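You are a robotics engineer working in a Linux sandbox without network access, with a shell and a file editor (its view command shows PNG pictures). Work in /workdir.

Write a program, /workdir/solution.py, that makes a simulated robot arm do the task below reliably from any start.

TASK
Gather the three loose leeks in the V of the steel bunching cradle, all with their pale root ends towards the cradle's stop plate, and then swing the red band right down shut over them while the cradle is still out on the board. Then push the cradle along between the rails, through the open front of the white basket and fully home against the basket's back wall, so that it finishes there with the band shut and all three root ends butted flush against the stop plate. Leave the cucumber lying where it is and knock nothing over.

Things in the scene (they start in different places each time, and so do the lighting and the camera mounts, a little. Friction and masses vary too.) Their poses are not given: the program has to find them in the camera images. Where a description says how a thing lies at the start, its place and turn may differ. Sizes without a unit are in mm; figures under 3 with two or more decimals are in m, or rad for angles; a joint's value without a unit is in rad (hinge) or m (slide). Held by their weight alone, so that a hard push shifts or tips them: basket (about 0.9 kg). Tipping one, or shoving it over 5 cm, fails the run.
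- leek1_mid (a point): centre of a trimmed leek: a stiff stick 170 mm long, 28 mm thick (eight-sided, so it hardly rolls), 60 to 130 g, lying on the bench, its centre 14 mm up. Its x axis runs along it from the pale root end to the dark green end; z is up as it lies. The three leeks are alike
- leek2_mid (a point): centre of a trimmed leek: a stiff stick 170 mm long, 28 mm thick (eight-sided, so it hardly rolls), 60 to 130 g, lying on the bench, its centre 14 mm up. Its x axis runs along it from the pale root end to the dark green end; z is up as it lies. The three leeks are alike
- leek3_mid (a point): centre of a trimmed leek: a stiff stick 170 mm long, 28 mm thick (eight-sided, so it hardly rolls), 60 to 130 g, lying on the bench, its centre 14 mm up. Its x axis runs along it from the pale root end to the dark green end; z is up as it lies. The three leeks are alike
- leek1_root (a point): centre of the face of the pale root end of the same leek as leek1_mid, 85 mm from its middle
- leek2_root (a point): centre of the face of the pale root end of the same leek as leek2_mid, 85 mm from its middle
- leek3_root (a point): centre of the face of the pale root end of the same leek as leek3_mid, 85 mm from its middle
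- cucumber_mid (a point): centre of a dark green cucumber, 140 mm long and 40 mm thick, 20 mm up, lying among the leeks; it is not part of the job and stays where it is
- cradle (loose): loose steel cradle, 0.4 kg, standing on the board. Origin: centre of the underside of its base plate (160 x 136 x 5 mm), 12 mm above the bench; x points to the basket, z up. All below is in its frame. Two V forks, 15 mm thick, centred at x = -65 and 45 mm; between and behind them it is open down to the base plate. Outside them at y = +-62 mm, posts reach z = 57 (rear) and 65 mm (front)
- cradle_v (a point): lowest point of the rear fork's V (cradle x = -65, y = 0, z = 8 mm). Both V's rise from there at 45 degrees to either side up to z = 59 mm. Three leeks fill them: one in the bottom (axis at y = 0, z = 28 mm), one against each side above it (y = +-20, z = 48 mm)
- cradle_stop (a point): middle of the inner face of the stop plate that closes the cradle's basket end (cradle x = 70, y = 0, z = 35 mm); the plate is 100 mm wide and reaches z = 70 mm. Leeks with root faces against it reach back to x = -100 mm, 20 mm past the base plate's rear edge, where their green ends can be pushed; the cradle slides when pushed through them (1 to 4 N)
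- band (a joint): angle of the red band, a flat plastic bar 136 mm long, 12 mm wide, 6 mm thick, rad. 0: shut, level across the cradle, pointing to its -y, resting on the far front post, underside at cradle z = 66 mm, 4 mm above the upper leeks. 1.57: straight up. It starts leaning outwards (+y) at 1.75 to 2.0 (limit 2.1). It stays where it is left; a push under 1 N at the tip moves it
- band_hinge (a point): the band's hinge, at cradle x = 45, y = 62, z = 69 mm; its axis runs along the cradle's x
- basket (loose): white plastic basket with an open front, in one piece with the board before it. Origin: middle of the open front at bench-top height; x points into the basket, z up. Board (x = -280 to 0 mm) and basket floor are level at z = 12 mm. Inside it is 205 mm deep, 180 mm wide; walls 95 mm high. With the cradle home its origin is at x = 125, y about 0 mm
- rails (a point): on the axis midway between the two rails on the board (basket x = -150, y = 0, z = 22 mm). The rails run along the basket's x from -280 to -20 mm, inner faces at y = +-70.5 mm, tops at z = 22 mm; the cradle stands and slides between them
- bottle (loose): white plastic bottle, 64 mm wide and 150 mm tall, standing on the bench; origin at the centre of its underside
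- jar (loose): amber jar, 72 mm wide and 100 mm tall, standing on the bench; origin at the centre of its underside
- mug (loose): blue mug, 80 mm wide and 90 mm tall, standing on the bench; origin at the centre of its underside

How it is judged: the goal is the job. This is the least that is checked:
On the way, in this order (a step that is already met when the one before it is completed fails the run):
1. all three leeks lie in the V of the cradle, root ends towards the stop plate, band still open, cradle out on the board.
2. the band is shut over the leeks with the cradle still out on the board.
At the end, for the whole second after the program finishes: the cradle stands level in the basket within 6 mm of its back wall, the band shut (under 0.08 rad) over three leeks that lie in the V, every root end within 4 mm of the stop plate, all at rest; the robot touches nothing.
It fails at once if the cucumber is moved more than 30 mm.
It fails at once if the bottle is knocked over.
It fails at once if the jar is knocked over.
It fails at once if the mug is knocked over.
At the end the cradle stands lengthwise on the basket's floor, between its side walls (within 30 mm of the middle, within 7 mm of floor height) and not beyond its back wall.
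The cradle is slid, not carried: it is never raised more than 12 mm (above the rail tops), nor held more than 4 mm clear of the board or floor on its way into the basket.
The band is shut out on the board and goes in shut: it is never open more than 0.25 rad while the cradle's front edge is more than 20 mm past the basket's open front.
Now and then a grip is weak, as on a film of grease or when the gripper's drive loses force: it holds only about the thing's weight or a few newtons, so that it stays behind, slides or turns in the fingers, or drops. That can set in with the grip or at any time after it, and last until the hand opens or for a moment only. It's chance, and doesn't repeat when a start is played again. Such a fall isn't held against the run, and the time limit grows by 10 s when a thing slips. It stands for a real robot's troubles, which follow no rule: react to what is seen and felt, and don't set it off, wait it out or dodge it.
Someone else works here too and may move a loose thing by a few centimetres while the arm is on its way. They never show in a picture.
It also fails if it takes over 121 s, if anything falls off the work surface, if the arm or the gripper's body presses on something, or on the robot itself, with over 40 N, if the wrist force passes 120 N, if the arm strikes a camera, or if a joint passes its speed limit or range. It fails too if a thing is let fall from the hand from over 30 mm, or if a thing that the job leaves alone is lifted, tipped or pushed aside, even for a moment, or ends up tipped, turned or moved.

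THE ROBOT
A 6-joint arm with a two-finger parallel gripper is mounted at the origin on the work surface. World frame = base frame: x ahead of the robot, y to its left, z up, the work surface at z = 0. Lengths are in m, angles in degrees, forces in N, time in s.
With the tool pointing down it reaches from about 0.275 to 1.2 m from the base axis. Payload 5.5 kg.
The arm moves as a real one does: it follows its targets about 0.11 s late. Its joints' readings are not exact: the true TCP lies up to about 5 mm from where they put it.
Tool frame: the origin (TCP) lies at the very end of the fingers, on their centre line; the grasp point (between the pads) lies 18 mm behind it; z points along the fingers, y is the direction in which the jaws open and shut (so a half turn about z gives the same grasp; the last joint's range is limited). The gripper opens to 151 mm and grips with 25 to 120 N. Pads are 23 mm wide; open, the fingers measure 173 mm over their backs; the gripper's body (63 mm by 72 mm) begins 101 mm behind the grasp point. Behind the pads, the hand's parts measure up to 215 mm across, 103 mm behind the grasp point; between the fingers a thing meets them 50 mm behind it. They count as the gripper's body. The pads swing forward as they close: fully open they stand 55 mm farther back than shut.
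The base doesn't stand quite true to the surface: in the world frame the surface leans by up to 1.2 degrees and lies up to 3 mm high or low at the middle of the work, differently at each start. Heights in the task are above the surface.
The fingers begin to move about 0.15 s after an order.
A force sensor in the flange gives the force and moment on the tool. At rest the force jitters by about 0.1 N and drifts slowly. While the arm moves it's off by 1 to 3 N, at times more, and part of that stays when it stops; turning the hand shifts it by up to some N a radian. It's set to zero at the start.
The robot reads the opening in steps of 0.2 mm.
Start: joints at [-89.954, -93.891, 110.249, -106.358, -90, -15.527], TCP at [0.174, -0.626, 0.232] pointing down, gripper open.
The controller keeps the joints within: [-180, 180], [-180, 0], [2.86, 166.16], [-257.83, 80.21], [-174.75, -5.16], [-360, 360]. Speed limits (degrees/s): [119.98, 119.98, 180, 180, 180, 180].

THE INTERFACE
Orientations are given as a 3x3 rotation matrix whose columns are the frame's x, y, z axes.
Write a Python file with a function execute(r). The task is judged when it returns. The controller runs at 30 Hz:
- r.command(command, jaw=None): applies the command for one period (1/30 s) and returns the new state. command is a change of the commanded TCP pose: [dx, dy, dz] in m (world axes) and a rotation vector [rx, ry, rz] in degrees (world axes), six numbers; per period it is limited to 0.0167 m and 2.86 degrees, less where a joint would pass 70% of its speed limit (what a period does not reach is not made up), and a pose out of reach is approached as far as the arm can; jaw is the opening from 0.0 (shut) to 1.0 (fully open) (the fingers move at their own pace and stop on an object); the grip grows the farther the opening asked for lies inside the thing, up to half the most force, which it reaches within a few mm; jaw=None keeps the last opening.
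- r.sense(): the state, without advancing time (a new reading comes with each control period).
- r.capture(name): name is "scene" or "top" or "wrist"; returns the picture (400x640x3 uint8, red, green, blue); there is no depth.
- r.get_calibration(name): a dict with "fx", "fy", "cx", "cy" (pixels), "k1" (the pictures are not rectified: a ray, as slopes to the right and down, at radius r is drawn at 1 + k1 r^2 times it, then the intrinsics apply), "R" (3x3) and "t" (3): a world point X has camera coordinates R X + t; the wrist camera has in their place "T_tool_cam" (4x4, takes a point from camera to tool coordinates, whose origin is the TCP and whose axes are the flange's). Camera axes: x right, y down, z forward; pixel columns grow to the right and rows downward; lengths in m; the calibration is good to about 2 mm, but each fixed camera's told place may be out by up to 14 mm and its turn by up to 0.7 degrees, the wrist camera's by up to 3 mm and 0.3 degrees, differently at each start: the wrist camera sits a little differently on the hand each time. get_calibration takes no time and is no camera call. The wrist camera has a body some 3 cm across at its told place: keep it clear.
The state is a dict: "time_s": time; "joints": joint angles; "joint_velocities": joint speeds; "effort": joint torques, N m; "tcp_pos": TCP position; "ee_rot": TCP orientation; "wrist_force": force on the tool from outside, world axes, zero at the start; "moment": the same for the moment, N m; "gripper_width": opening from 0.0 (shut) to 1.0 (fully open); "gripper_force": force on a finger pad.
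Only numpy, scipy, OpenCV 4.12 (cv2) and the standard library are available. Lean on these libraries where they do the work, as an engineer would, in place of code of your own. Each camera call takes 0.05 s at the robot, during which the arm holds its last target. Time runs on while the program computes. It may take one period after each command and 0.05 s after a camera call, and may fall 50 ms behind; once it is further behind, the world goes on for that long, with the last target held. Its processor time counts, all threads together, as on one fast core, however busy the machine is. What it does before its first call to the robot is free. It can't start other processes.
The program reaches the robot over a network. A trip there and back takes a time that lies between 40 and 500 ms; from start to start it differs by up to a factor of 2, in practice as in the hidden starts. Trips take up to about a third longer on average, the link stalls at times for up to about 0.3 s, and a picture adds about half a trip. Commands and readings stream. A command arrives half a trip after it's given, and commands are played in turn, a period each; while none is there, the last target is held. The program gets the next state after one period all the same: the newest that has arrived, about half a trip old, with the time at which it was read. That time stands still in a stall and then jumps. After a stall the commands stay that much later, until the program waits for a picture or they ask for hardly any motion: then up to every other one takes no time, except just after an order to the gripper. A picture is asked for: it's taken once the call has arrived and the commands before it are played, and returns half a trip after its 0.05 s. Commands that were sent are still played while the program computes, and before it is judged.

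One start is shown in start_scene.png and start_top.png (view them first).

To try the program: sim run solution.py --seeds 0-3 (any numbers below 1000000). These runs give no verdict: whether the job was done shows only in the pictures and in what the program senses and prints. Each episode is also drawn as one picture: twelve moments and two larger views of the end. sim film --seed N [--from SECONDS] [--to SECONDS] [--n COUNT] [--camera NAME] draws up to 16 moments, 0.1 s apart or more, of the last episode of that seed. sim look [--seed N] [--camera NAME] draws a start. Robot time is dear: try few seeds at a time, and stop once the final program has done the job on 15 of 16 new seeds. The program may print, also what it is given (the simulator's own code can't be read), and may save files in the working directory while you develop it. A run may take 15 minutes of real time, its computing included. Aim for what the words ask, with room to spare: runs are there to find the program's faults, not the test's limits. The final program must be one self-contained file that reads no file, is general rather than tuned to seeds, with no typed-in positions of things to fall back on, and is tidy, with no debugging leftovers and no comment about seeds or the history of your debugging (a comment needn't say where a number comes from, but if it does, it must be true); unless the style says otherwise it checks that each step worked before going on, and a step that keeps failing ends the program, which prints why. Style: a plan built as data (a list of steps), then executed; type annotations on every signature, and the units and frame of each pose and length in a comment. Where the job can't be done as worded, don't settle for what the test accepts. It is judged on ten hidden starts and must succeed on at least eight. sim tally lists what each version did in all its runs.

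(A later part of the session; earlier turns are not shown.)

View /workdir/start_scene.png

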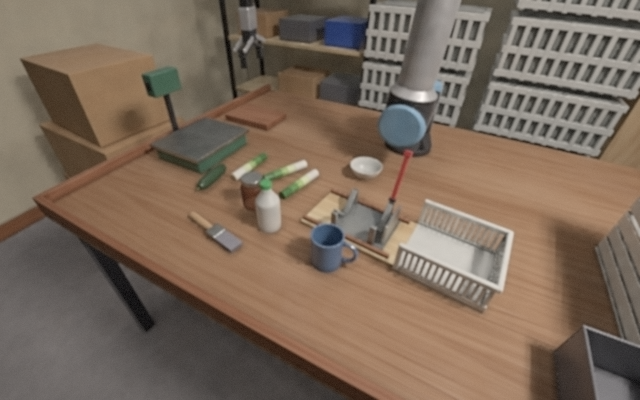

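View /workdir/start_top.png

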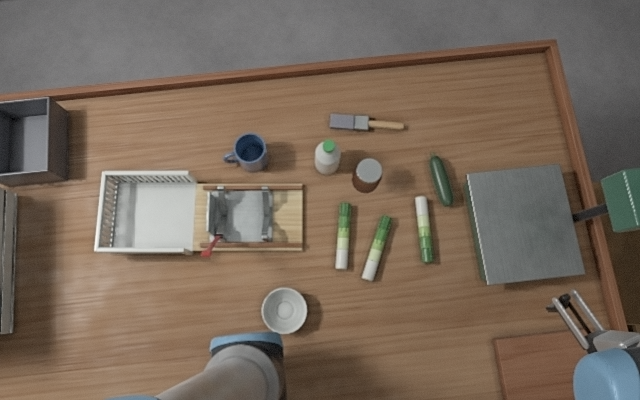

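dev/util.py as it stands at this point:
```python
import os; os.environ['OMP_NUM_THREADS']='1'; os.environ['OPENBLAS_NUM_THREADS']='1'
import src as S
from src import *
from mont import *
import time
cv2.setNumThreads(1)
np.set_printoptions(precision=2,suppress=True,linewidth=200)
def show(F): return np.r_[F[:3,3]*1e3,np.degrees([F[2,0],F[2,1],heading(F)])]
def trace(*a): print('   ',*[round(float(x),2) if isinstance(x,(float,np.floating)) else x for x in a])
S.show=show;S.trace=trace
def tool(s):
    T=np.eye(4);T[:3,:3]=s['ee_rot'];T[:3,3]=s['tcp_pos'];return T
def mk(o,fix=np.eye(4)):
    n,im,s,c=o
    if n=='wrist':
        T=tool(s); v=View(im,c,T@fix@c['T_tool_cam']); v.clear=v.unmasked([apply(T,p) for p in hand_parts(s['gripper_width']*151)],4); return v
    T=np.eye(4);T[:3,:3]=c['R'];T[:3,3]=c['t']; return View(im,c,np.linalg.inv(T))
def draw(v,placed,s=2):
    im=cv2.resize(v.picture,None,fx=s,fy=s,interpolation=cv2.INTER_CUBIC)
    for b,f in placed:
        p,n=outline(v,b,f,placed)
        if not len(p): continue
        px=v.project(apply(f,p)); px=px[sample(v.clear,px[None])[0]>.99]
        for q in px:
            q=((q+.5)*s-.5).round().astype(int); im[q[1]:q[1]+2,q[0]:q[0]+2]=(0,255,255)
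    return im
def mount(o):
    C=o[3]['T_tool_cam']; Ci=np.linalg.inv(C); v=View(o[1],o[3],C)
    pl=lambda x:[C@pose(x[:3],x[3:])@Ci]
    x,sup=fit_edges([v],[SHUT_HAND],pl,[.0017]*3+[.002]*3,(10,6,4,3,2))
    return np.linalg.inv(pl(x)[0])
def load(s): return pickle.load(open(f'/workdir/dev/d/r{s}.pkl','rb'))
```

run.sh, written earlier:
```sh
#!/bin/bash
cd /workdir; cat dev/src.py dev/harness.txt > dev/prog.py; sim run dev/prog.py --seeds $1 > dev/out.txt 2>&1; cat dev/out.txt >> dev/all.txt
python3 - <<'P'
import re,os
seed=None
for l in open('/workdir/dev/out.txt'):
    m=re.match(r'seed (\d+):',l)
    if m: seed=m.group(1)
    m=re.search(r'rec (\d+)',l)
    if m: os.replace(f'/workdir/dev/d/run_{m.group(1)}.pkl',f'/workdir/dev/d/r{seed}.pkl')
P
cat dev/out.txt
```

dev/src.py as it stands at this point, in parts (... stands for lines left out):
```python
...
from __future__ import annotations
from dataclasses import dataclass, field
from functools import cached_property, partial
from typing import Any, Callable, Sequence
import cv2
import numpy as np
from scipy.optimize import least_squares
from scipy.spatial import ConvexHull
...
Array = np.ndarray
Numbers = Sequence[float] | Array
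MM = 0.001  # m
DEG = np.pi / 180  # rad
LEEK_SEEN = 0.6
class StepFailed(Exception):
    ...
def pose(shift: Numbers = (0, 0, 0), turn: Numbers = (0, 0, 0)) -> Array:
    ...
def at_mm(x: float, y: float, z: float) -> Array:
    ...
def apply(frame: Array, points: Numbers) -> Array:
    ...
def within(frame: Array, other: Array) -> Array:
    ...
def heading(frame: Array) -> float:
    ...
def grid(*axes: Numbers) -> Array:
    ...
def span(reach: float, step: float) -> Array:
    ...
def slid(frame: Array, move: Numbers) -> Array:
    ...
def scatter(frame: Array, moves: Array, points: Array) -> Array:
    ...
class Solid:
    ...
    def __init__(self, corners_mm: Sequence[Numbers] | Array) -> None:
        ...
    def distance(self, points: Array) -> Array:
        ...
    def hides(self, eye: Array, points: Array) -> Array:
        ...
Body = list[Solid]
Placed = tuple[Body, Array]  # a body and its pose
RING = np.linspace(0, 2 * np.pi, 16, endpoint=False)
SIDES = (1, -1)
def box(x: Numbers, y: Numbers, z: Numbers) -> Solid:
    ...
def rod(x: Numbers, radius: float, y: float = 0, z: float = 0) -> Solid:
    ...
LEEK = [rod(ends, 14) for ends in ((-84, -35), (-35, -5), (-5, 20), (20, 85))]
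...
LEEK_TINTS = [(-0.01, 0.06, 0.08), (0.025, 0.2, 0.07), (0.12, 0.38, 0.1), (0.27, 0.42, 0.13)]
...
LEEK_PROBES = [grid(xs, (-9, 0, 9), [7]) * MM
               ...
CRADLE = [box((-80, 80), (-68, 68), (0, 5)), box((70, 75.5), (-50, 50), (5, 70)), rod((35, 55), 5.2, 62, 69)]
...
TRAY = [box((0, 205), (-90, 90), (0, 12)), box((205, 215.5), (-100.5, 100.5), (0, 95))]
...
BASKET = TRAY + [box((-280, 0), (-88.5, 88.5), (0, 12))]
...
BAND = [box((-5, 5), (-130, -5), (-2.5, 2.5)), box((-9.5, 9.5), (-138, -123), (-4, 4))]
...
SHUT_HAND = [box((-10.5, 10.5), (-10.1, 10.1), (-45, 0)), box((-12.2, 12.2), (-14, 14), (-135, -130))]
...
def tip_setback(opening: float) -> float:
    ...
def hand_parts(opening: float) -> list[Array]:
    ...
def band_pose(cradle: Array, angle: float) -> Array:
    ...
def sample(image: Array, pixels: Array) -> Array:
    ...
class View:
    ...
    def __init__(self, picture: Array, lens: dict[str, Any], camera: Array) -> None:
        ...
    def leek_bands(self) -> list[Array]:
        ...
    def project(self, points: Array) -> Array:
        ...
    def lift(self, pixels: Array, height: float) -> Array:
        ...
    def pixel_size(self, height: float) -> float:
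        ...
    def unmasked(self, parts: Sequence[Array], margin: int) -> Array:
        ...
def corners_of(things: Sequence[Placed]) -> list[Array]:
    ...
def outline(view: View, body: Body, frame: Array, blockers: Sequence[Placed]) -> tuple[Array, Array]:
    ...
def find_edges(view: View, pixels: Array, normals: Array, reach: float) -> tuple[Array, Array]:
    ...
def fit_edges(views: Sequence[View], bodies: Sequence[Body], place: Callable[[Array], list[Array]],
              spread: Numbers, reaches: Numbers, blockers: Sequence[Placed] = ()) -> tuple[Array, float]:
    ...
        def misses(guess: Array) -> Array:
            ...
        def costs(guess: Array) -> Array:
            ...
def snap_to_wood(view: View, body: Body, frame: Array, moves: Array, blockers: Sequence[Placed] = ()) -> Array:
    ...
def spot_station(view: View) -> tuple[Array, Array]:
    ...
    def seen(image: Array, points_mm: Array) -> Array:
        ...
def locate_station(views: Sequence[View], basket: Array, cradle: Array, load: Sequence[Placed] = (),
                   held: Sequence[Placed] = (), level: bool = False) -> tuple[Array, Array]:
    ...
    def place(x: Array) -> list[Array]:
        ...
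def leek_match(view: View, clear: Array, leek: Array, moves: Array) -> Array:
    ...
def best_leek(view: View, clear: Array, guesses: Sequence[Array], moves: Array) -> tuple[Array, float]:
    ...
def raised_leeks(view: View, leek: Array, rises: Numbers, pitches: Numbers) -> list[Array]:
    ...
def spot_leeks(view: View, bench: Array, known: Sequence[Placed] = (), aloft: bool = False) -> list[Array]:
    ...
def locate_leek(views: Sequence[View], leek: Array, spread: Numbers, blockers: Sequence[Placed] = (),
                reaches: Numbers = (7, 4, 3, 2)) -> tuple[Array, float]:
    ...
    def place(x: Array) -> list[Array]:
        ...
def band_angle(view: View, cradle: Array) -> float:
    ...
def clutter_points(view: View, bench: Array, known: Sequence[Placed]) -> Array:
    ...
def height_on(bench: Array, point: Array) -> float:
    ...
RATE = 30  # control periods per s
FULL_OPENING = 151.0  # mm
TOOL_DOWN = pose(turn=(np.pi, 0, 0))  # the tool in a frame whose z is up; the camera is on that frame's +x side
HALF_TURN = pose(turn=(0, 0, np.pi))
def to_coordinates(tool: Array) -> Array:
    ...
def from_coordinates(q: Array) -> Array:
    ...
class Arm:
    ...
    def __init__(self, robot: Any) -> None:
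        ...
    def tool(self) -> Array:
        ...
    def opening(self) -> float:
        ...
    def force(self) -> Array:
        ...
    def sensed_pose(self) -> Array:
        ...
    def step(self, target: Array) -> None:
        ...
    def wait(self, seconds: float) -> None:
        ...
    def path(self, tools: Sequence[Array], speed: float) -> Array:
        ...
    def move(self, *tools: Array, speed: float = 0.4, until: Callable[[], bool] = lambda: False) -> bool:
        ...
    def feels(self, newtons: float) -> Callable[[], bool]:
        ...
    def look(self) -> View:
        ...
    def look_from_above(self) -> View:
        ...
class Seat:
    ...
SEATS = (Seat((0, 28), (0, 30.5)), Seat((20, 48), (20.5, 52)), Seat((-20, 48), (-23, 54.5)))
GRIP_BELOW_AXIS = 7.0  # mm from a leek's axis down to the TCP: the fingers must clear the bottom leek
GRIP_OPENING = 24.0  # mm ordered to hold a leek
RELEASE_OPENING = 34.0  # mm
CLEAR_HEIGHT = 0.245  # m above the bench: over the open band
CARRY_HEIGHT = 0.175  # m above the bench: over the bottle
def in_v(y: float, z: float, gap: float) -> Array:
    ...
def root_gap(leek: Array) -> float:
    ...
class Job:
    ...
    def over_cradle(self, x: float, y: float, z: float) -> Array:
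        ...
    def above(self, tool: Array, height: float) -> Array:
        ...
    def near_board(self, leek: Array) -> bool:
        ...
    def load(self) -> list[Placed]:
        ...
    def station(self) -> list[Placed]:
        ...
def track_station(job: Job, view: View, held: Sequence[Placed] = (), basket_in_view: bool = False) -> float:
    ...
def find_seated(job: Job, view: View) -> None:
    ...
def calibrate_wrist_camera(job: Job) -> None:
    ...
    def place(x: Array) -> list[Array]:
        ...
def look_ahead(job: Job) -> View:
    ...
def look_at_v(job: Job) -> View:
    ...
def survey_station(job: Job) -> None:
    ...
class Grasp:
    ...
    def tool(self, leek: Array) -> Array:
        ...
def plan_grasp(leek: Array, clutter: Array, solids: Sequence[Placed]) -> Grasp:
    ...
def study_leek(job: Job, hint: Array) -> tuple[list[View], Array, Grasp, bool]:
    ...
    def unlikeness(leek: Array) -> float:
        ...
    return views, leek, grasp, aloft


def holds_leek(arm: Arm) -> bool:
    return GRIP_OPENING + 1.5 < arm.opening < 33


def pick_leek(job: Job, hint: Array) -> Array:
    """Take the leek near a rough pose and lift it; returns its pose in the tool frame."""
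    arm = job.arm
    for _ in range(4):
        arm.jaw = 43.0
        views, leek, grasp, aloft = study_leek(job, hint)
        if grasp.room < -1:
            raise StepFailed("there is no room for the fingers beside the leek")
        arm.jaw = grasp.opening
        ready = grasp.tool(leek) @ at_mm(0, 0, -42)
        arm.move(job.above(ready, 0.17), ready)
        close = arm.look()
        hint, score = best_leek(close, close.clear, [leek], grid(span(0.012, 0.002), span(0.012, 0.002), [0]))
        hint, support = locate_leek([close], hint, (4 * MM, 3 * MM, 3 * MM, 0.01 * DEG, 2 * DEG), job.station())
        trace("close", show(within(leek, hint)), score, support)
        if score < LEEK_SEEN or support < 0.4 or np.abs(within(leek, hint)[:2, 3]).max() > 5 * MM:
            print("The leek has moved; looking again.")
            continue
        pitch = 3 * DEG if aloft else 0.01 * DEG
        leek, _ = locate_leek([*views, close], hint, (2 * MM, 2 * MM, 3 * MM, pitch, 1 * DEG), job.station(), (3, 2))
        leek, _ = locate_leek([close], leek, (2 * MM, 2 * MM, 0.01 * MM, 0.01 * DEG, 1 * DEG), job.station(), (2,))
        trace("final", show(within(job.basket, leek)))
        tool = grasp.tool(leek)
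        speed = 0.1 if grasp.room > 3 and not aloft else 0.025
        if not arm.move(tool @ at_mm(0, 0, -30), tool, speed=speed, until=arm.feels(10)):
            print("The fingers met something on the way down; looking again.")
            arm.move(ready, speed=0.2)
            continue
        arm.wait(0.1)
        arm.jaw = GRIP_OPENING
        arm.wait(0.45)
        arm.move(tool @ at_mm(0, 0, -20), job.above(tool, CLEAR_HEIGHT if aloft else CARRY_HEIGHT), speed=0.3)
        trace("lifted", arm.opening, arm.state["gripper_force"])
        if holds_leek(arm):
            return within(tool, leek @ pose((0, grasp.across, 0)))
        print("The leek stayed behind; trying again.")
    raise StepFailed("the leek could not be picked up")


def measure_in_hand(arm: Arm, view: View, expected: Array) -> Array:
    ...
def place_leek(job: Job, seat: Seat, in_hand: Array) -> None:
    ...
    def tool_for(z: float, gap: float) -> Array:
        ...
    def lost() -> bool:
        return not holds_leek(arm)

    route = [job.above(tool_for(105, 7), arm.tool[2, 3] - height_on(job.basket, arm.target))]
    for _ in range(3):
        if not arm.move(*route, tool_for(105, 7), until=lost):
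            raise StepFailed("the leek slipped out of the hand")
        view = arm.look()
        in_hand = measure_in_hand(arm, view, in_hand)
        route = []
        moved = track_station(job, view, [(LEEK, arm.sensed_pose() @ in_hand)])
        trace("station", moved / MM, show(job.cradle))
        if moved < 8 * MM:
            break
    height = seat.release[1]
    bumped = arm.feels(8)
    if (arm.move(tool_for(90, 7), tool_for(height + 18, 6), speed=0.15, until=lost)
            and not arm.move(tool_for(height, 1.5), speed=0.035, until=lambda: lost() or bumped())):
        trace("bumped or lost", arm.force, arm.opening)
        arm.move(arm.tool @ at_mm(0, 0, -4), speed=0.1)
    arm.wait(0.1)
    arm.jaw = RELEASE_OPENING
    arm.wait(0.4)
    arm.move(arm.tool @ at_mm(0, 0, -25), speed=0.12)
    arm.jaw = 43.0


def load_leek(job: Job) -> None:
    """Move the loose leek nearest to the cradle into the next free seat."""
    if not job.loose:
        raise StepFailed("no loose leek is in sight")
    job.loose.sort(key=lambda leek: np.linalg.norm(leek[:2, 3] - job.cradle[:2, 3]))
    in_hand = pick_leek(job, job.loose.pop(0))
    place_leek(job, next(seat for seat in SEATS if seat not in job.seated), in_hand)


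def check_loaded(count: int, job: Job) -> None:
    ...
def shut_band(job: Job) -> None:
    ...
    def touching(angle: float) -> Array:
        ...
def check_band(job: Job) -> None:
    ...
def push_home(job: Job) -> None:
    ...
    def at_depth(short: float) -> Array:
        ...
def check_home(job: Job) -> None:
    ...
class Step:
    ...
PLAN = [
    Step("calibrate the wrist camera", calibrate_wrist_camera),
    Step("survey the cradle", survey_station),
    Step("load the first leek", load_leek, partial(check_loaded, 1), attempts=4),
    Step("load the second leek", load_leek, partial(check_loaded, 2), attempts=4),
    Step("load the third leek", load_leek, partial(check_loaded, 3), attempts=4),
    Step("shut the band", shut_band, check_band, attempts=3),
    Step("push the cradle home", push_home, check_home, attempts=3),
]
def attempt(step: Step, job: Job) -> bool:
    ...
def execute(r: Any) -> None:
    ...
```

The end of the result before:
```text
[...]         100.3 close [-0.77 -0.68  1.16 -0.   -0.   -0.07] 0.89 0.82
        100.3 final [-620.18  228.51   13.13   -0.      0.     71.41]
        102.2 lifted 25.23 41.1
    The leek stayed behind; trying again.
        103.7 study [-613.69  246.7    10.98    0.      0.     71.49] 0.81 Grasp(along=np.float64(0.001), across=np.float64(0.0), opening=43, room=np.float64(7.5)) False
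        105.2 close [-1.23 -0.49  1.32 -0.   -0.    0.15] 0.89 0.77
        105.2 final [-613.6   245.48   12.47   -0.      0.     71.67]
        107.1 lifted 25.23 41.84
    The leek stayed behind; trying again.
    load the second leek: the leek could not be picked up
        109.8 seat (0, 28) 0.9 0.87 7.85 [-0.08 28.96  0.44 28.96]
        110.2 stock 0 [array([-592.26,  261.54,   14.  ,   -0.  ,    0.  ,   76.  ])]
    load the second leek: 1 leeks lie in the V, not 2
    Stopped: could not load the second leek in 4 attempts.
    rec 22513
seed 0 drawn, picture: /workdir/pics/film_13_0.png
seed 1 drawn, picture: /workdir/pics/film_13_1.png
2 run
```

```bash
cd /workdir/dev; python3 - <<'E'
s=open('src.py').read()
s=s.replace("""    return GRIP_OPENING + 1.5 < arm.opening < 33
""","""    \"\"\"Whether something keeps the gripping fingers from reaching the opening ordered.\"\"\"
    return arm.jaw == GRIP_OPENING and (arm.state["gripper_force"] > 0.5 or arm.opening > GRIP_OPENING + 0.7)
""")
s=s.replace('''def pick_leek(job: Job, hint: Array) -> Array:
    """Take the leek near a rough pose and lift it; returns its pose in the tool frame."""''','''def pick_leek(job: Job, hint: Array) -> tuple[Array, Array]:
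    """Take the leek near a rough pose and lift it; returns the tool pose it was gripped at and its pose in it."""''')
s=s.replace("return within(tool, leek @","return tool, within(tool, leek @")
s=s.replace('''    in_hand = pick_leek(job, job.loose.pop(0))
    place_leek(job, next(seat for seat in SEATS if seat not in job.seated), in_hand)
''','''    gripped_at, in_hand = pick_leek(job, job.loose.pop(0))
    try:
        place_leek(job, next(seat for seat in SEATS if seat not in job.seated), in_hand)
    except StepFailed:
        if holds_leek(job.arm):
            put_back(job, gripped_at)
        raise
''')
s=s.replace('''def load_leek(''','''def let_go(arm: Arm) -> None:
    """Open the fingers a little and draw them off the leek."""
    arm.wait(0.1)
    arm.jaw = RELEASE_OPENING
    arm.wait(0.4)
    arm.move(arm.tool @ at_mm(0, 0, -25), speed=0.12)


def put_back(job: Job, gripped_at: Array) -> None:
    """Return the held leek to the tool pose it was taken at; slowly, since it may hang askew."""
    arm = job.arm
    arm.move(job.above(arm.tool, CLEAR_HEIGHT), job.above(gripped_at, CLEAR_HEIGHT), gripped_at @ at_mm(0, 0, -100))
    arm.wait(0.4)
    bumped = arm.feels(25)
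    arm.move(gripped_at @ at_mm(0, 0, -4), speed=0.04, until=lambda: bumped() or not holds_leek(arm))
    let_go(arm)


def load_leek(''')
s=s.replace('''    arm.wait(0.1)
    arm.jaw = RELEASE_OPENING
    arm.wait(0.4)
    arm.move(arm.tool @ at_mm(0, 0, -25), speed=0.12)
    arm.jaw = 43.0
''','''    let_go(arm)
''')
open('src.py','w').write(s)
E
./run.sh 0-1
```

```text
seed 0: ran (63.96 s, 1.94 s of it while the program computed)
  peaks (forces smoothed over 0.04 s; joint_speed as a share of its limit): {'wrist_N': 33.06, 'joint_speed': 0.59}
  printed:
        1.8 mount [ 1.16  1.04 -0.84] [-0.04 -0.01 -0.04] 0.56 3
      1.8 s  done: calibrate the wrist camera
        6.5 survey [493.59  51.73  16.93   0.32   0.16  81.79] [-118.81    1.44   12.      0.     -0.      0.38] 1.89
      6.5 s  done: survey the cradle
        9.1 study [-348.44  -26.56   16.4    -0.     -0.    -76.58] 0.92 Grasp(along=np.float64(0.001), across=np.float64(0.0), opening=43, room=np.float64(7.5)) False
        10.6 close [-0.36  1.78 -0.59 -0.   -0.   -0.06] 0.9 0.9
        10.7 final [-346.8   -25.83   15.67   -0.     -0.    -76.71]
        12.6 lifted 25.23 42.94
        15.2 in hand [-0.17 -0.23 -0.5  -1.87 -0.    0.18] 0.81 0.82 0.82 25.23
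        15.4 station 0.83 [494.04  52.43  16.93   0.32   0.16  81.81]
        19.1 seat (0, 28) 0.9 0.83 3.25 [ 0.23 27.9  -0.28 27.91]
     18.9 s  done: load the first leek
        21.4 study [-525.54  -67.38   15.66    0.      0.    -95.37] 0.9 Grasp(along=np.float64(0.001), across=np.float64(0.0), opening=43, room=np.float64(7.5)) False
        23.1 close [-0.29  1.62 -0.87 -0.    0.    0.05] 0.88 0.87
        23.1 final [-523.93  -67.26   14.92   -0.      0.    -95.35]
        25.0 lifted 25.23 42.83
        27.6 in hand [-0.3  -0.18 -0.44 -1.36 -0.    0.25] 0.81 0.82 0.85 25.23
        27.8 station 1.2 [494.4   52.47  16.93   0.32   0.16  81.83]
        31.3 seat (20, 48) 0.9 0.78 3.19 [20.25 47.56 19.63 47.6 ]
        31.3 seat (0, 28) 0.76 0.86 3.15 [-0.29 28.3   0.74 28.3 ]
     31.1 s  done: load the second leek
        33.6 study [-619.69  -56.84   15.31    0.     -0.    111.5 ] 0.92 Grasp(along=np.float64(0.001), across=np.float64(0.0), opening=43, room=np.float64(7.5)) False
        35.2 close [-0.97 -0.53 -1.08 -0.    0.    0.1 ] 0.89 0.89
        35.2 final [-618.85  -57.52   14.02   -0.     -0.    111.6 ]
        37.1 lifted 25.23 43.13
        39.6 in hand [-0.19 -0.24 -0.39 -1.51  0.    0.2 ] 0.81 0.82 0.74 25.23
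        39.6 station 1.51 [494.35  52.6   16.93   0.32   0.16  81.87]
        43.1 seat (20, 48) 0.86 0.74 3.25 [20.38 47.24 19.43 47.28]
        43.1 seat (-20, 48) 0.87 0.66 3.01 [-19.98  47.56 -19.67  47.59]
     43.0 s  done: load the third leek
    shut the band: the band jams
        46.7 band angle 1.4 [-118.11    0.99   12.     -0.     -0.     -0.01]
    shut the band: the band stands 1.40 rad open
        51.0 band True [ 45.01 -27.45  73.12   0.     0.01   0.  ] [ -8.03 -15.92   3.07]
        52.9 band angle -0.02 [-118.63    0.45   12.      0.      0.      0.03]
     52.8 s  done: shut the band
        62.4 seat (20, 48) 0.77 0.76 0.21 [20.43 47.64 20.21 47.67]
        62.4 seat (-20, 48) 0.81 0.7 0.38 [-19.82  47.91 -19.51  47.93]
        62.4 home [124.33   0.75  12.     0.     0.     0.11] 0.02 [513.68 171.44   5.59   0.32   0.16  81.6 ]
     62.3 s  done: push the cradle home
    rec 52653
seed 1: ran (69.68 s, 2.67 s of it while the program computed)
  peaks (forces smoothed over 0.04 s; joint_speed as a share of its limit): {'wrist_N': 21.57, 'joint_speed': 0.56}
  printed:
        2.0 mount [-1.6   0.52  1.1 ] [ 0.01 -0.02 -0.03] 0.61 3
      1.9 s  done: calibrate the wrist camera
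        7.0 survey [518.65  64.17  14.29  -0.5    0.68  97.53] [-137.92    0.27   12.      0.      0.      0.1 ] 1.88
      6.9 s  done: survey the cradle
        9.1 study [-363.53   47.38   11.25    0.      0.   -100.84] 0.93 Grasp(along=np.float64(0.001), across=np.float64(0.0), opening=43, room=np.float64(7.5)) False
        10.7 close [-0.77  1.18  1.82 -0.    0.   -0.15] 0.88 0.87
        10.7 final [-362.18   48.16   13.81   -0.      0.   -100.98]
        12.6 lifted 25.23 41.98
        14.8 in hand [-0.79 -0.21 -0.01 -0.28  0.   -0.01] 0.83 0.85 0.78 25.23
        15.0 station 0.8 [518.75  64.96  14.28  -0.5    0.68  97.62]
        18.6 seat (0, 28) 0.89 0.84 2.62 [ 0.23 28.78  0.05 28.77]
     18.4 s  done: load the first leek
        20.5 study [-459.31  -10.84   12.47   -0.      0.   -116.37] 0.96 Grasp(along=np.float64(0.001), across=np.float64(0.0), opening=43, room=np.float64(7.5)) False
        22.0 close [-1.04  1.15  0.67 -0.   -0.   -0.05] 0.85 0.91
        22.0 final [-457.84  -10.46   13.     -0.     -0.   -116.45]
        24.0 lifted 25.23 41.61
        26.1 in hand [-0.73 -0.35 -0.33 -0.09 -0.   -0.01] 0.83 0.85 0.83 25.23
        26.4 station 1.07 [518.55  64.98  14.29  -0.5    0.68  97.56]
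        29.9 seat (20, 48) 0.88 0.85 2.49 [20.14 48.6  19.14 48.59]
        29.9 seat (0, 28) 0.74 0.91 2.64 [-0.11 28.63 -0.08 28.63]
     29.6 s  done: load the second leek
        32.4 study [-654.74  116.21   10.34    0.      0.     68.52] 0.82 Grasp(along=np.float64(0.001), across=np.float64(0.0), opening=43, room=np.float64(7.5)) False
        34.0 close [-0.69 -1.08  1.21 -0.    0.    0.01] 0.9 0.82
        34.0 final [-654.01  115.13   11.83   -0.      0.     68.57]
        35.9 lifted 25.23 41.56
        38.5 in hand [ 0.22 -0.19 -0.68  0.71  0.   -0.1 ] 0.83 0.86 0.87 25.23
        38.8 station 1.09 [518.85  64.9   14.28  -0.5    0.68  97.74]
        42.5 seat (20, 48) 0.89 0.87 2.33 [19.8  48.84 19.23 48.83]
        42.5 seat (-20, 48) 0.87 0.77 2.15 [-19.81  48.83 -19.9   48.8 ]
     42.1 s  done: load the third leek
    shut the band: the band jams
        46.0 band angle 1.49 [-138.14   -1.91   12.     -0.      0.      0.05]
    shut the band: the band stands 1.49 rad open
        51.0 band True [ 44.98 -27.52  71.    -0.     0.01   0.  ] [-7.55 10.21  4.2 ]
        52.9 band angle 0.32 [-132.84   -0.54   12.      0.     -0.     -0.11]
    shut the band: the band stands 0.32 rad open
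        56.8 band True [ 44.99 -27.48  71.04  -0.     0.     0.  ] [-7.47 10.13  3.69]
        58.7 band angle 0.03 [-138.02   -0.84   12.      0.     -0.     -0.13]
     58.5 s  done: shut the band
        68.2 seat (20, 48) 0.77 0.89 -0.02 [19.43 49.79 18.61 49.76]
        68.2 seat (-20, 48) 0.77 0.75 -0.1 [-20.33  49.8  -20.87  49.78]
        68.2 home [125.07   1.88  12.     0.    -0.    -0.08] 0.03 [501.38 202.51   1.06  -0.5    0.68  97.55]
     68.2 s  done: push the cradle home
    rec 22513
seed 0 drawn, picture: /workdir/pics/film_15_0.png
seed 1 drawn, picture: /workdir/pics/film_15_1.png
2 run
```

View /workdir/pics/film_15_1.png

```bash
cd /workdir/dev; cat > flog.py <<'E'
from util import *
import sys
s,t0,t1,step=int(sys.argv[1]),float(sys.argv[2]),float(sys.argv[3]),int(sys.argv[4]); yaw=np.radians(float(sys.argv[5])); o=np.array([float(a) for a in sys.argv[6:9]])
caps,log=load(s); R=pose(turn=(0,0,yaw))[:3,:3]
L=[l for l in log if t0<=l[2]['time_s']<=t1]; f0=L[0][2]['wrist_force']
for c,j,st in L[::step]: print(round(st['time_s'],2),(st['tcp_pos']*1e3-o)@R,(st['wrist_force']-f0)@R,round(st['gripper_width']*151,1))
E
python3 flog.py 0 43 51.5 3 81.8 494.3 52.6 16.9; echo; python3 flog.py 0 54 61.5 4 81.8 494.3 52.6 16.9
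```

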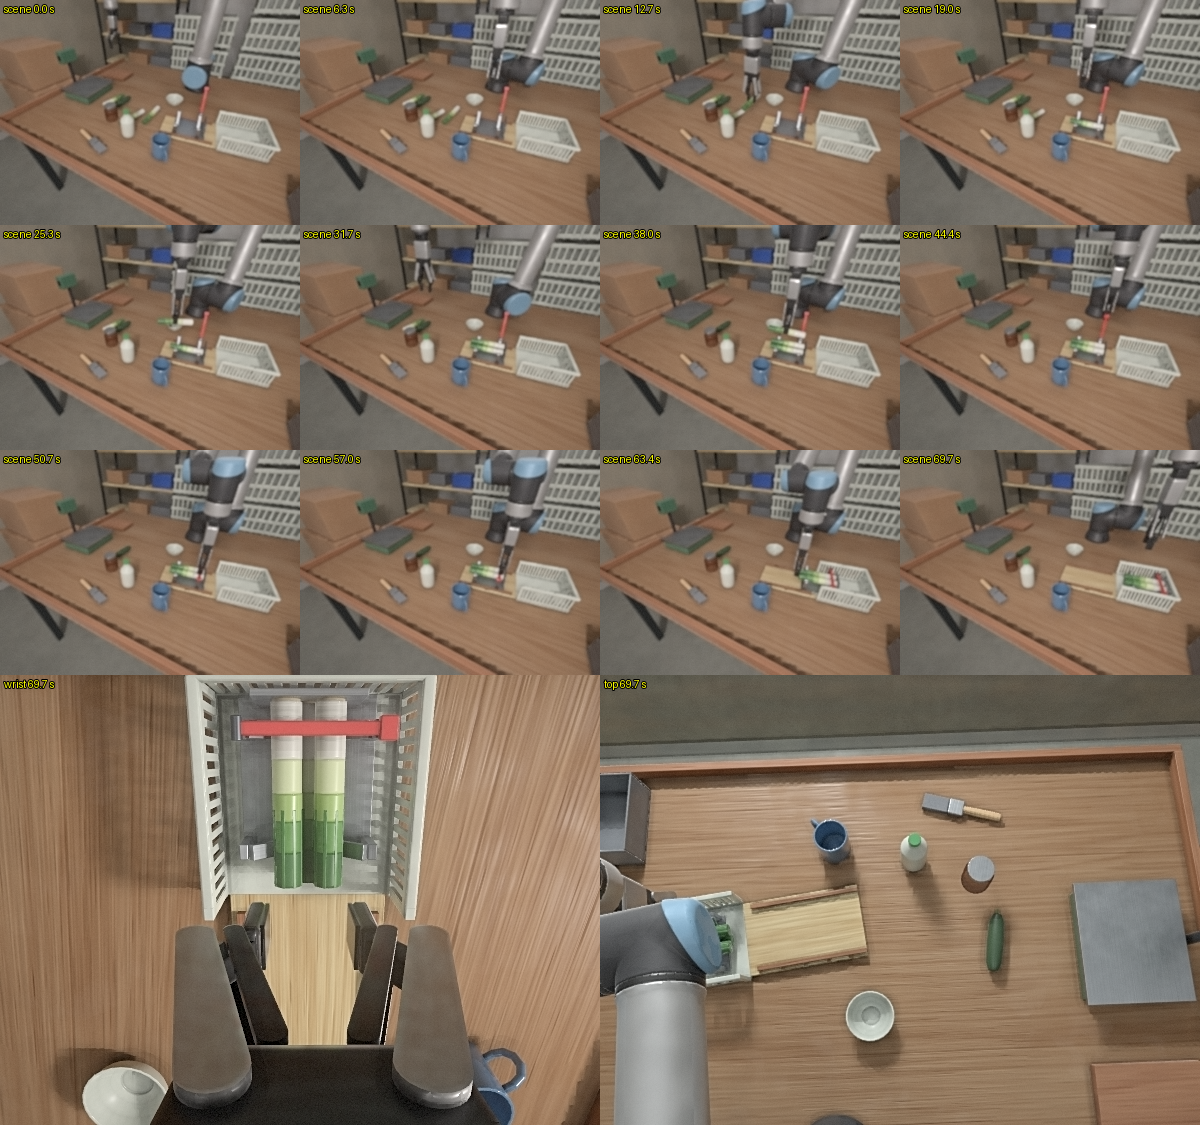

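```text
43.21 [-64.99  -0.13 232.67] [0. 0. 0.] 42.9
43.29 [-64.98  -0.12 232.67] [0.04 0.01 0.1 ] 42.9
43.39 [-64.98  -0.12 232.67] [-0.08  0.03  0.01] 42.9
43.48 [-64.99  -0.13 232.67] [0.16 0.07 0.21] 42.9
43.61 [-64.69   0.65 232.58] [-0.52 -1.28  0.25] 42.9
43.7 [-62.6    7.23 231.71] [-1.17 -3.37  0.38] 31.4
43.78 [-58.01  20.92 230.14] [-1.2  -2.51  1.31] 17.9
43.87 [-51.29  41.11 227.88] [-2.31 -1.85  0.73] 4.6
44.0 [-35.93  86.34 222.5 ] [-1.66  1.2   0.78] 0.0
44.08 [-25.66 110.73 218.1 ] [-1.04  1.94  1.75] -0.0
44.16 [-11.78 130.24 209.97] [ 4.05  4.25 -0.66] -0.0
44.31 [ 13.12 141.63 192.23] [0.22 0.47 0.89] -0.0
44.41 [ 32.39 143.87 177.04] [ 2.39  1.4  -2.54] -0.0
44.51 [ 41.29 144.57 169.96] [ 1.64 -0.08 -0.96] -0.0
44.52 [ 41.89 144.57 169.51] [ 1.26 -0.04 -0.64] -0.0
44.62 [ 43.26 142.13 168.67] [-0.8   1.69  0.35] -0.0
44.75 [ 43.37 128.36 168.95] [-0.12  0.92 -1.05] -0.0
44.85 [ 43.33 114.1  169.18] [ 0.26  7.03 15.06] -0.0
45.0 [ 43.3   91.88 170.  ] [-0.05  0.53  1.61] -0.0
45.09 [ 43.26  80.95 169.77] [-0.69 -0.74  4.17] -0.0
45.17 [ 43.25  76.81 169.81] [-0.45  0.39  4.44] -0.0
45.25 [ 43.29  72.97 169.74] [0.08 1.9  2.16] -0.0
45.38 [ 43.26  62.85 169.03] [-0.19 -1.1   0.24] -0.0
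45.46 [ 43.25  61.67 170.5 ] [-0.26  0.55 -1.9 ] -0.0
45.56 [ 43.19  61.36 179.14] [-1.31  0.68 -0.89] -0.0
45.7 [ 43.13  60.66 194.84] [-0.07  0.47  1.91] 0.0
45.77 [ 43.12  60.59 197.91] [-0.21  0.32  0.79] 0.0
45.88 [ 43.06  59.66 199.16] [-0.25  1.59 -0.52] -0.0
45.98 [ 42.52  50.91 204.35] [-0.28  2.23 -2.18] -0.0
46.67 [ 39.17   1.13 233.24] [-0.08  0.56 -0.16] 0.0
46.76 [ 39.17   1.13 233.25] [-0.2   0.58 -0.01] 0.0
46.88 [ 39.18   1.13 233.25] [-0.19  0.52 -0.05] -0.0
47.01 [ 39.17   1.13 233.25] [-0.17  0.45 -0.11] -0.0
47.1 [ 38.82   1.57 233.15] [ 0.69 -0.29  0.57] 0.0
47.22 [ 33.45   8.68 231.43] [ 2.24 -3.31 -0.62] 0.0
47.23 [ 31.8   10.85 230.93] [ 2.35 -2.79  0.32] 0.0
47.33 [ 18.23  29.39 226.5 ] [-2.48  2.66 -0.51] -0.0
47.46 [  4.7   49.83 220.44] [-1.83  0.53  2.29] -0.0
47.59 [  5.7   70.28 203.1 ] [-4.06  2.16  1.96] -0.0
47.72 [ 28.07  75.53 181.21] [ 1.98  0.22 -1.71] 0.0
47.8 [ 38.95  76.37 172.24] [ 1.61  0.05 -1.5 ] 0.0
47.87 [ 42.64  76.54 169.31] [ 1.15 -0.4  -0.88] 0.0
48.02 [ 44.08  75.28 169.06] [ 0.19 -0.22  0.46] 0.0
48.03 [ 44.09  75.1  169.16] [-0.12 -0.26  0.63] 0.0
48.13 [ 44.11  72.98 169.42] [-0.39  1.82  0.35] -0.0
48.28 [ 44.05  59.4  168.51] [-0.29  0.92  0.16] -0.0
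48.4 [ 44.    45.76 165.77] [1.02 0.14 0.4 ] -0.0
48.48 [ 43.98  36.15 162.61] [0.45 0.29 0.83] -0.0
48.57 [ 43.96  26.9  158.51] [0.52 1.53 1.13] -0.0
48.71 [ 43.94  12.28 149.47] [-0.71  0.34  0.69] -0.0
48.8 [ 43.91   4.52 142.92] [0.38 0.89 0.38] -0.0
48.92 [ 43.95  -4.12 134.15] [-0.35  0.3   0.14] -0.0
49.02 [ 43.97 -11.29 124.6 ] [-0.39 -0.79  1.13] -0.0
49.12 [ 44.   -17.34 114.09] [ 0.21 -0.24  1.08] -0.0
49.22 [ 44.04 -22.09 102.92] [1.3  0.71 0.3 ] -0.0
49.32 [ 44.07 -25.04  92.61] [ 1.01 -0.84  0.28] 0.0
49.42 [ 44.08 -26.01  88.32] [-0.24  0.26  0.54] -0.0
49.5 [ 44.09 -26.52  86.61] [-0.45  0.36  0.66] -0.0
49.58 [ 44.11 -26.83  84.73] [0.17 0.62 0.87] -0.0
49.71 [ 44.13 -27.22  81.79] [-0.15  0.18  0.9 ] -0.0
49.77 [ 44.14 -27.43  80.2 ] [-0.06  0.3   0.48] -0.0
49.91 [ 44.15 -27.78  77.17] [-0.02  0.06  0.05] -0.0
50.02 [ 44.15 -27.85  76.25] [-0.17  0.26  0.69] -0.0
50.09 [ 44.15 -27.91  76.18] [0.06 0.17 0.49] -0.0
50.17 [ 44.15 -27.93  76.18] [-0.1   0.18  0.53] -0.0
50.27 [ 44.15 -27.96  76.06] [-0.14  0.19  0.73] -0.0
50.41 [ 44.16 -27.97  75.55] [-0.08  0.04  0.86] -0.0
50.51 [ 44.17 -27.98  75.16] [0.12 0.31 0.42] -0.0
50.6 [ 44.17 -27.99  74.8 ] [0.09 0.16 0.67] -0.0
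50.71 [ 44.16 -28.01  74.38] [0.01 0.25 0.68] -0.0
50.73 [ 44.17 -28.01  74.28] [0.02 0.26 0.72] -0.0
50.91 [ 44.17 -28.03  73.63] [-0.11  0.32  0.64] -0.0
50.98 [ 44.17 -28.06  73.39] [0.01 0.63 2.01] -0.0
51.08 [ 44.18 -28.11  73.3 ] [-0.13  1.64  3.86] -0.0
51.17 [ 44.18 -28.16  73.11] [-0.27  3.55  6.98] 0.0
51.28 [ 44.18 -28.24  72.86] [-0.28  4.99 11.66] 0.0
51.41 [ 44.18 -28.49  72.63] [-0.29  6.25 15.57] 0.0

54.01 [-96.77  -0.41 148.89] [0. 0. 0.] 7.1
54.09 [-113.16   -0.46  127.72] [-1.63 -1.85 -0.32] 7.1
54.28 [-122.2     0.8    83.84] [ 1.32 -0.87 -3.81] 7.1
54.42 [-122.45    0.55   77.12] [ 1.89 -0.63 -0.67] 7.1
54.54 [-122.58    0.08   70.67] [ 1.44 -0.54 -1.05] 7.1
54.67 [-122.46    0.22   60.97] [ 1.82  0.79 -1.41] 7.1
54.77 [-122.41    0.27   52.37] [ 1.4  -0.04 -1.19] 7.1
54.93 [-122.34    0.31   39.81] [ 1.48 -0.6  -2.18] 7.1
55.03 [-122.23    0.58   33.87] [ 1.72  0.06 -2.49] 7.1
55.22 [-122.22    0.42   32.33] [ 1.15 -0.28 -1.81] 7.1
55.33 [-120.83    0.35   32.35] [ 0.88 -0.34 -1.2 ] 7.1
55.42 [-118.52    0.34   32.37] [ 1.2  -0.26 -1.38] 7.1
55.6 [-113.64    0.32   32.41] [-0.04 -0.43 -1.92] 7.1
55.75 [-109.61    0.28   32.46] [-0.03 -0.27 -1.95] 7.1
55.86 [-107.93    0.26   32.48] [-1.75  0.23 -1.85] 7.1
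56.02 [-99.02   0.1   32.57] [-1.41 -0.54 -0.48] 7.1
56.11 [-91.87   0.01  32.62] [-1.57 -0.34 -0.21] 7.1
56.26 [-79.97  -0.16  32.72] [-1.93 -0.56  0.98] 7.1
56.42 [-67.36  -0.26  32.76] [-1.84 -0.42  1.5 ] 7.1
56.52 [-58.72  -0.3   32.76] [-1.92 -0.63  1.38] 7.1
56.67 [-47.42  -0.36  32.77] [-1.02 -0.77  0.82] 7.1
56.81 [-36.12  -0.42  32.78] [-2.12 -0.28  1.41] 7.1
56.95 [-24.82  -0.47  32.78] [-1.23  0.51  1.3 ] 7.1
57.0 [-20.84  -0.5   32.79] [-1.66  0.98  1.59] 7.1
57.2 [-4.89 -0.57 32.79] [-1.49 -0.11  0.79] 7.1
57.31 [ 3.75 -0.61 32.79] [-2.73 -0.35  1.44] 7.1
57.47 [16.38 -0.67 32.8 ] [-1.45 -0.82  0.82] 7.1
57.56 [23.69 -0.71 32.8 ] [-1.54 -0.24  1.32] 7.1
57.74 [38.3  -0.77 32.81] [-1.57  0.32  1.03] 7.1
57.87 [48.27 -0.82 32.81] [-1.73 -0.37  0.11] 7.1
58.02 [60.23 -0.88 32.82] [-0.62 -0.28  1.1 ] 7.1
58.15 [70.55 -0.91 32.82] [0.02 0.46 1.02] 7.1
58.24 [76.53 -0.95 32.82] [-1.51 -0.04  1.33] 7.1
58.36 [85.49 -1.   32.83] [-0.57 -0.32  1.23] 7.1
58.52 [98.09 -1.06 32.83] [-1.65  0.47  0.78] 7.1
58.65 [108.72  -1.11  32.84] [-0.68 -0.01  1.2 ] 7.1
58.82 [119.11  -1.12  32.83] [ 0.25 -0.18  0.91] 7.1
58.93 [121.18  -1.14  32.84] [-0.74 -0.17  0.47] 7.1
59.08 [122.85  -1.17  32.87] [-1.09 -0.32  0.93] 7.1
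59.13 [123.53  -1.17  32.87] [-1.27 -0.42  1.11] 7.1
59.3 [125.4   -1.19  32.89] [-0.74 -0.35  0.73] 7.1
59.48 [127.48  -1.2   32.9 ] [-1.19 -0.29  0.8 ] 7.1
59.58 [128.62  -1.2   32.91] [-0.98 -0.36  1.11] 7.1
59.73 [129.67  -1.2   32.91] [-1.06 -0.44  0.55] 7.1
59.8 [130.    -1.2   32.91] [-1.2  -0.    0.64] 7.1
60.0 [131.    -1.2   32.92] [-1.21 -0.59  0.65] 7.1
60.12 [131.58  -1.21  32.92] [-1.28 -0.49  0.46] 7.1
60.28 [132.16  -1.23  32.93] [-4.39  0.18  2.24] 7.1
60.38 [132.65  -1.24  32.94] [-4.34  0.23  1.8 ] 7.1
60.55 [133.14  -1.26  32.95] [-4.62 -0.02  1.88] 7.1
60.68 [133.05  -1.28  32.94] [-2.18 -0.4   1.05] 7.1
60.82 [130.06  -1.    32.76] [ 1.7  -0.47 -1.83] 7.1
60.91 [126.15  -0.96  32.73] [ 1.82 -0.75 -1.28] 7.1
61.08 [121.82  -0.84  32.91] [ 1.31 -0.26 -2.51] 7.1
61.22 [121.45  -0.26  41.53] [ 1.22  0.43 -4.66] 22.6
61.34 [121.6   -0.36  73.54] [ 2.18  0.34 -3.69] 42.0
61.48 [125.5   -1.35 122.91] [-0.53  0.57 -0.27] 42.9
```

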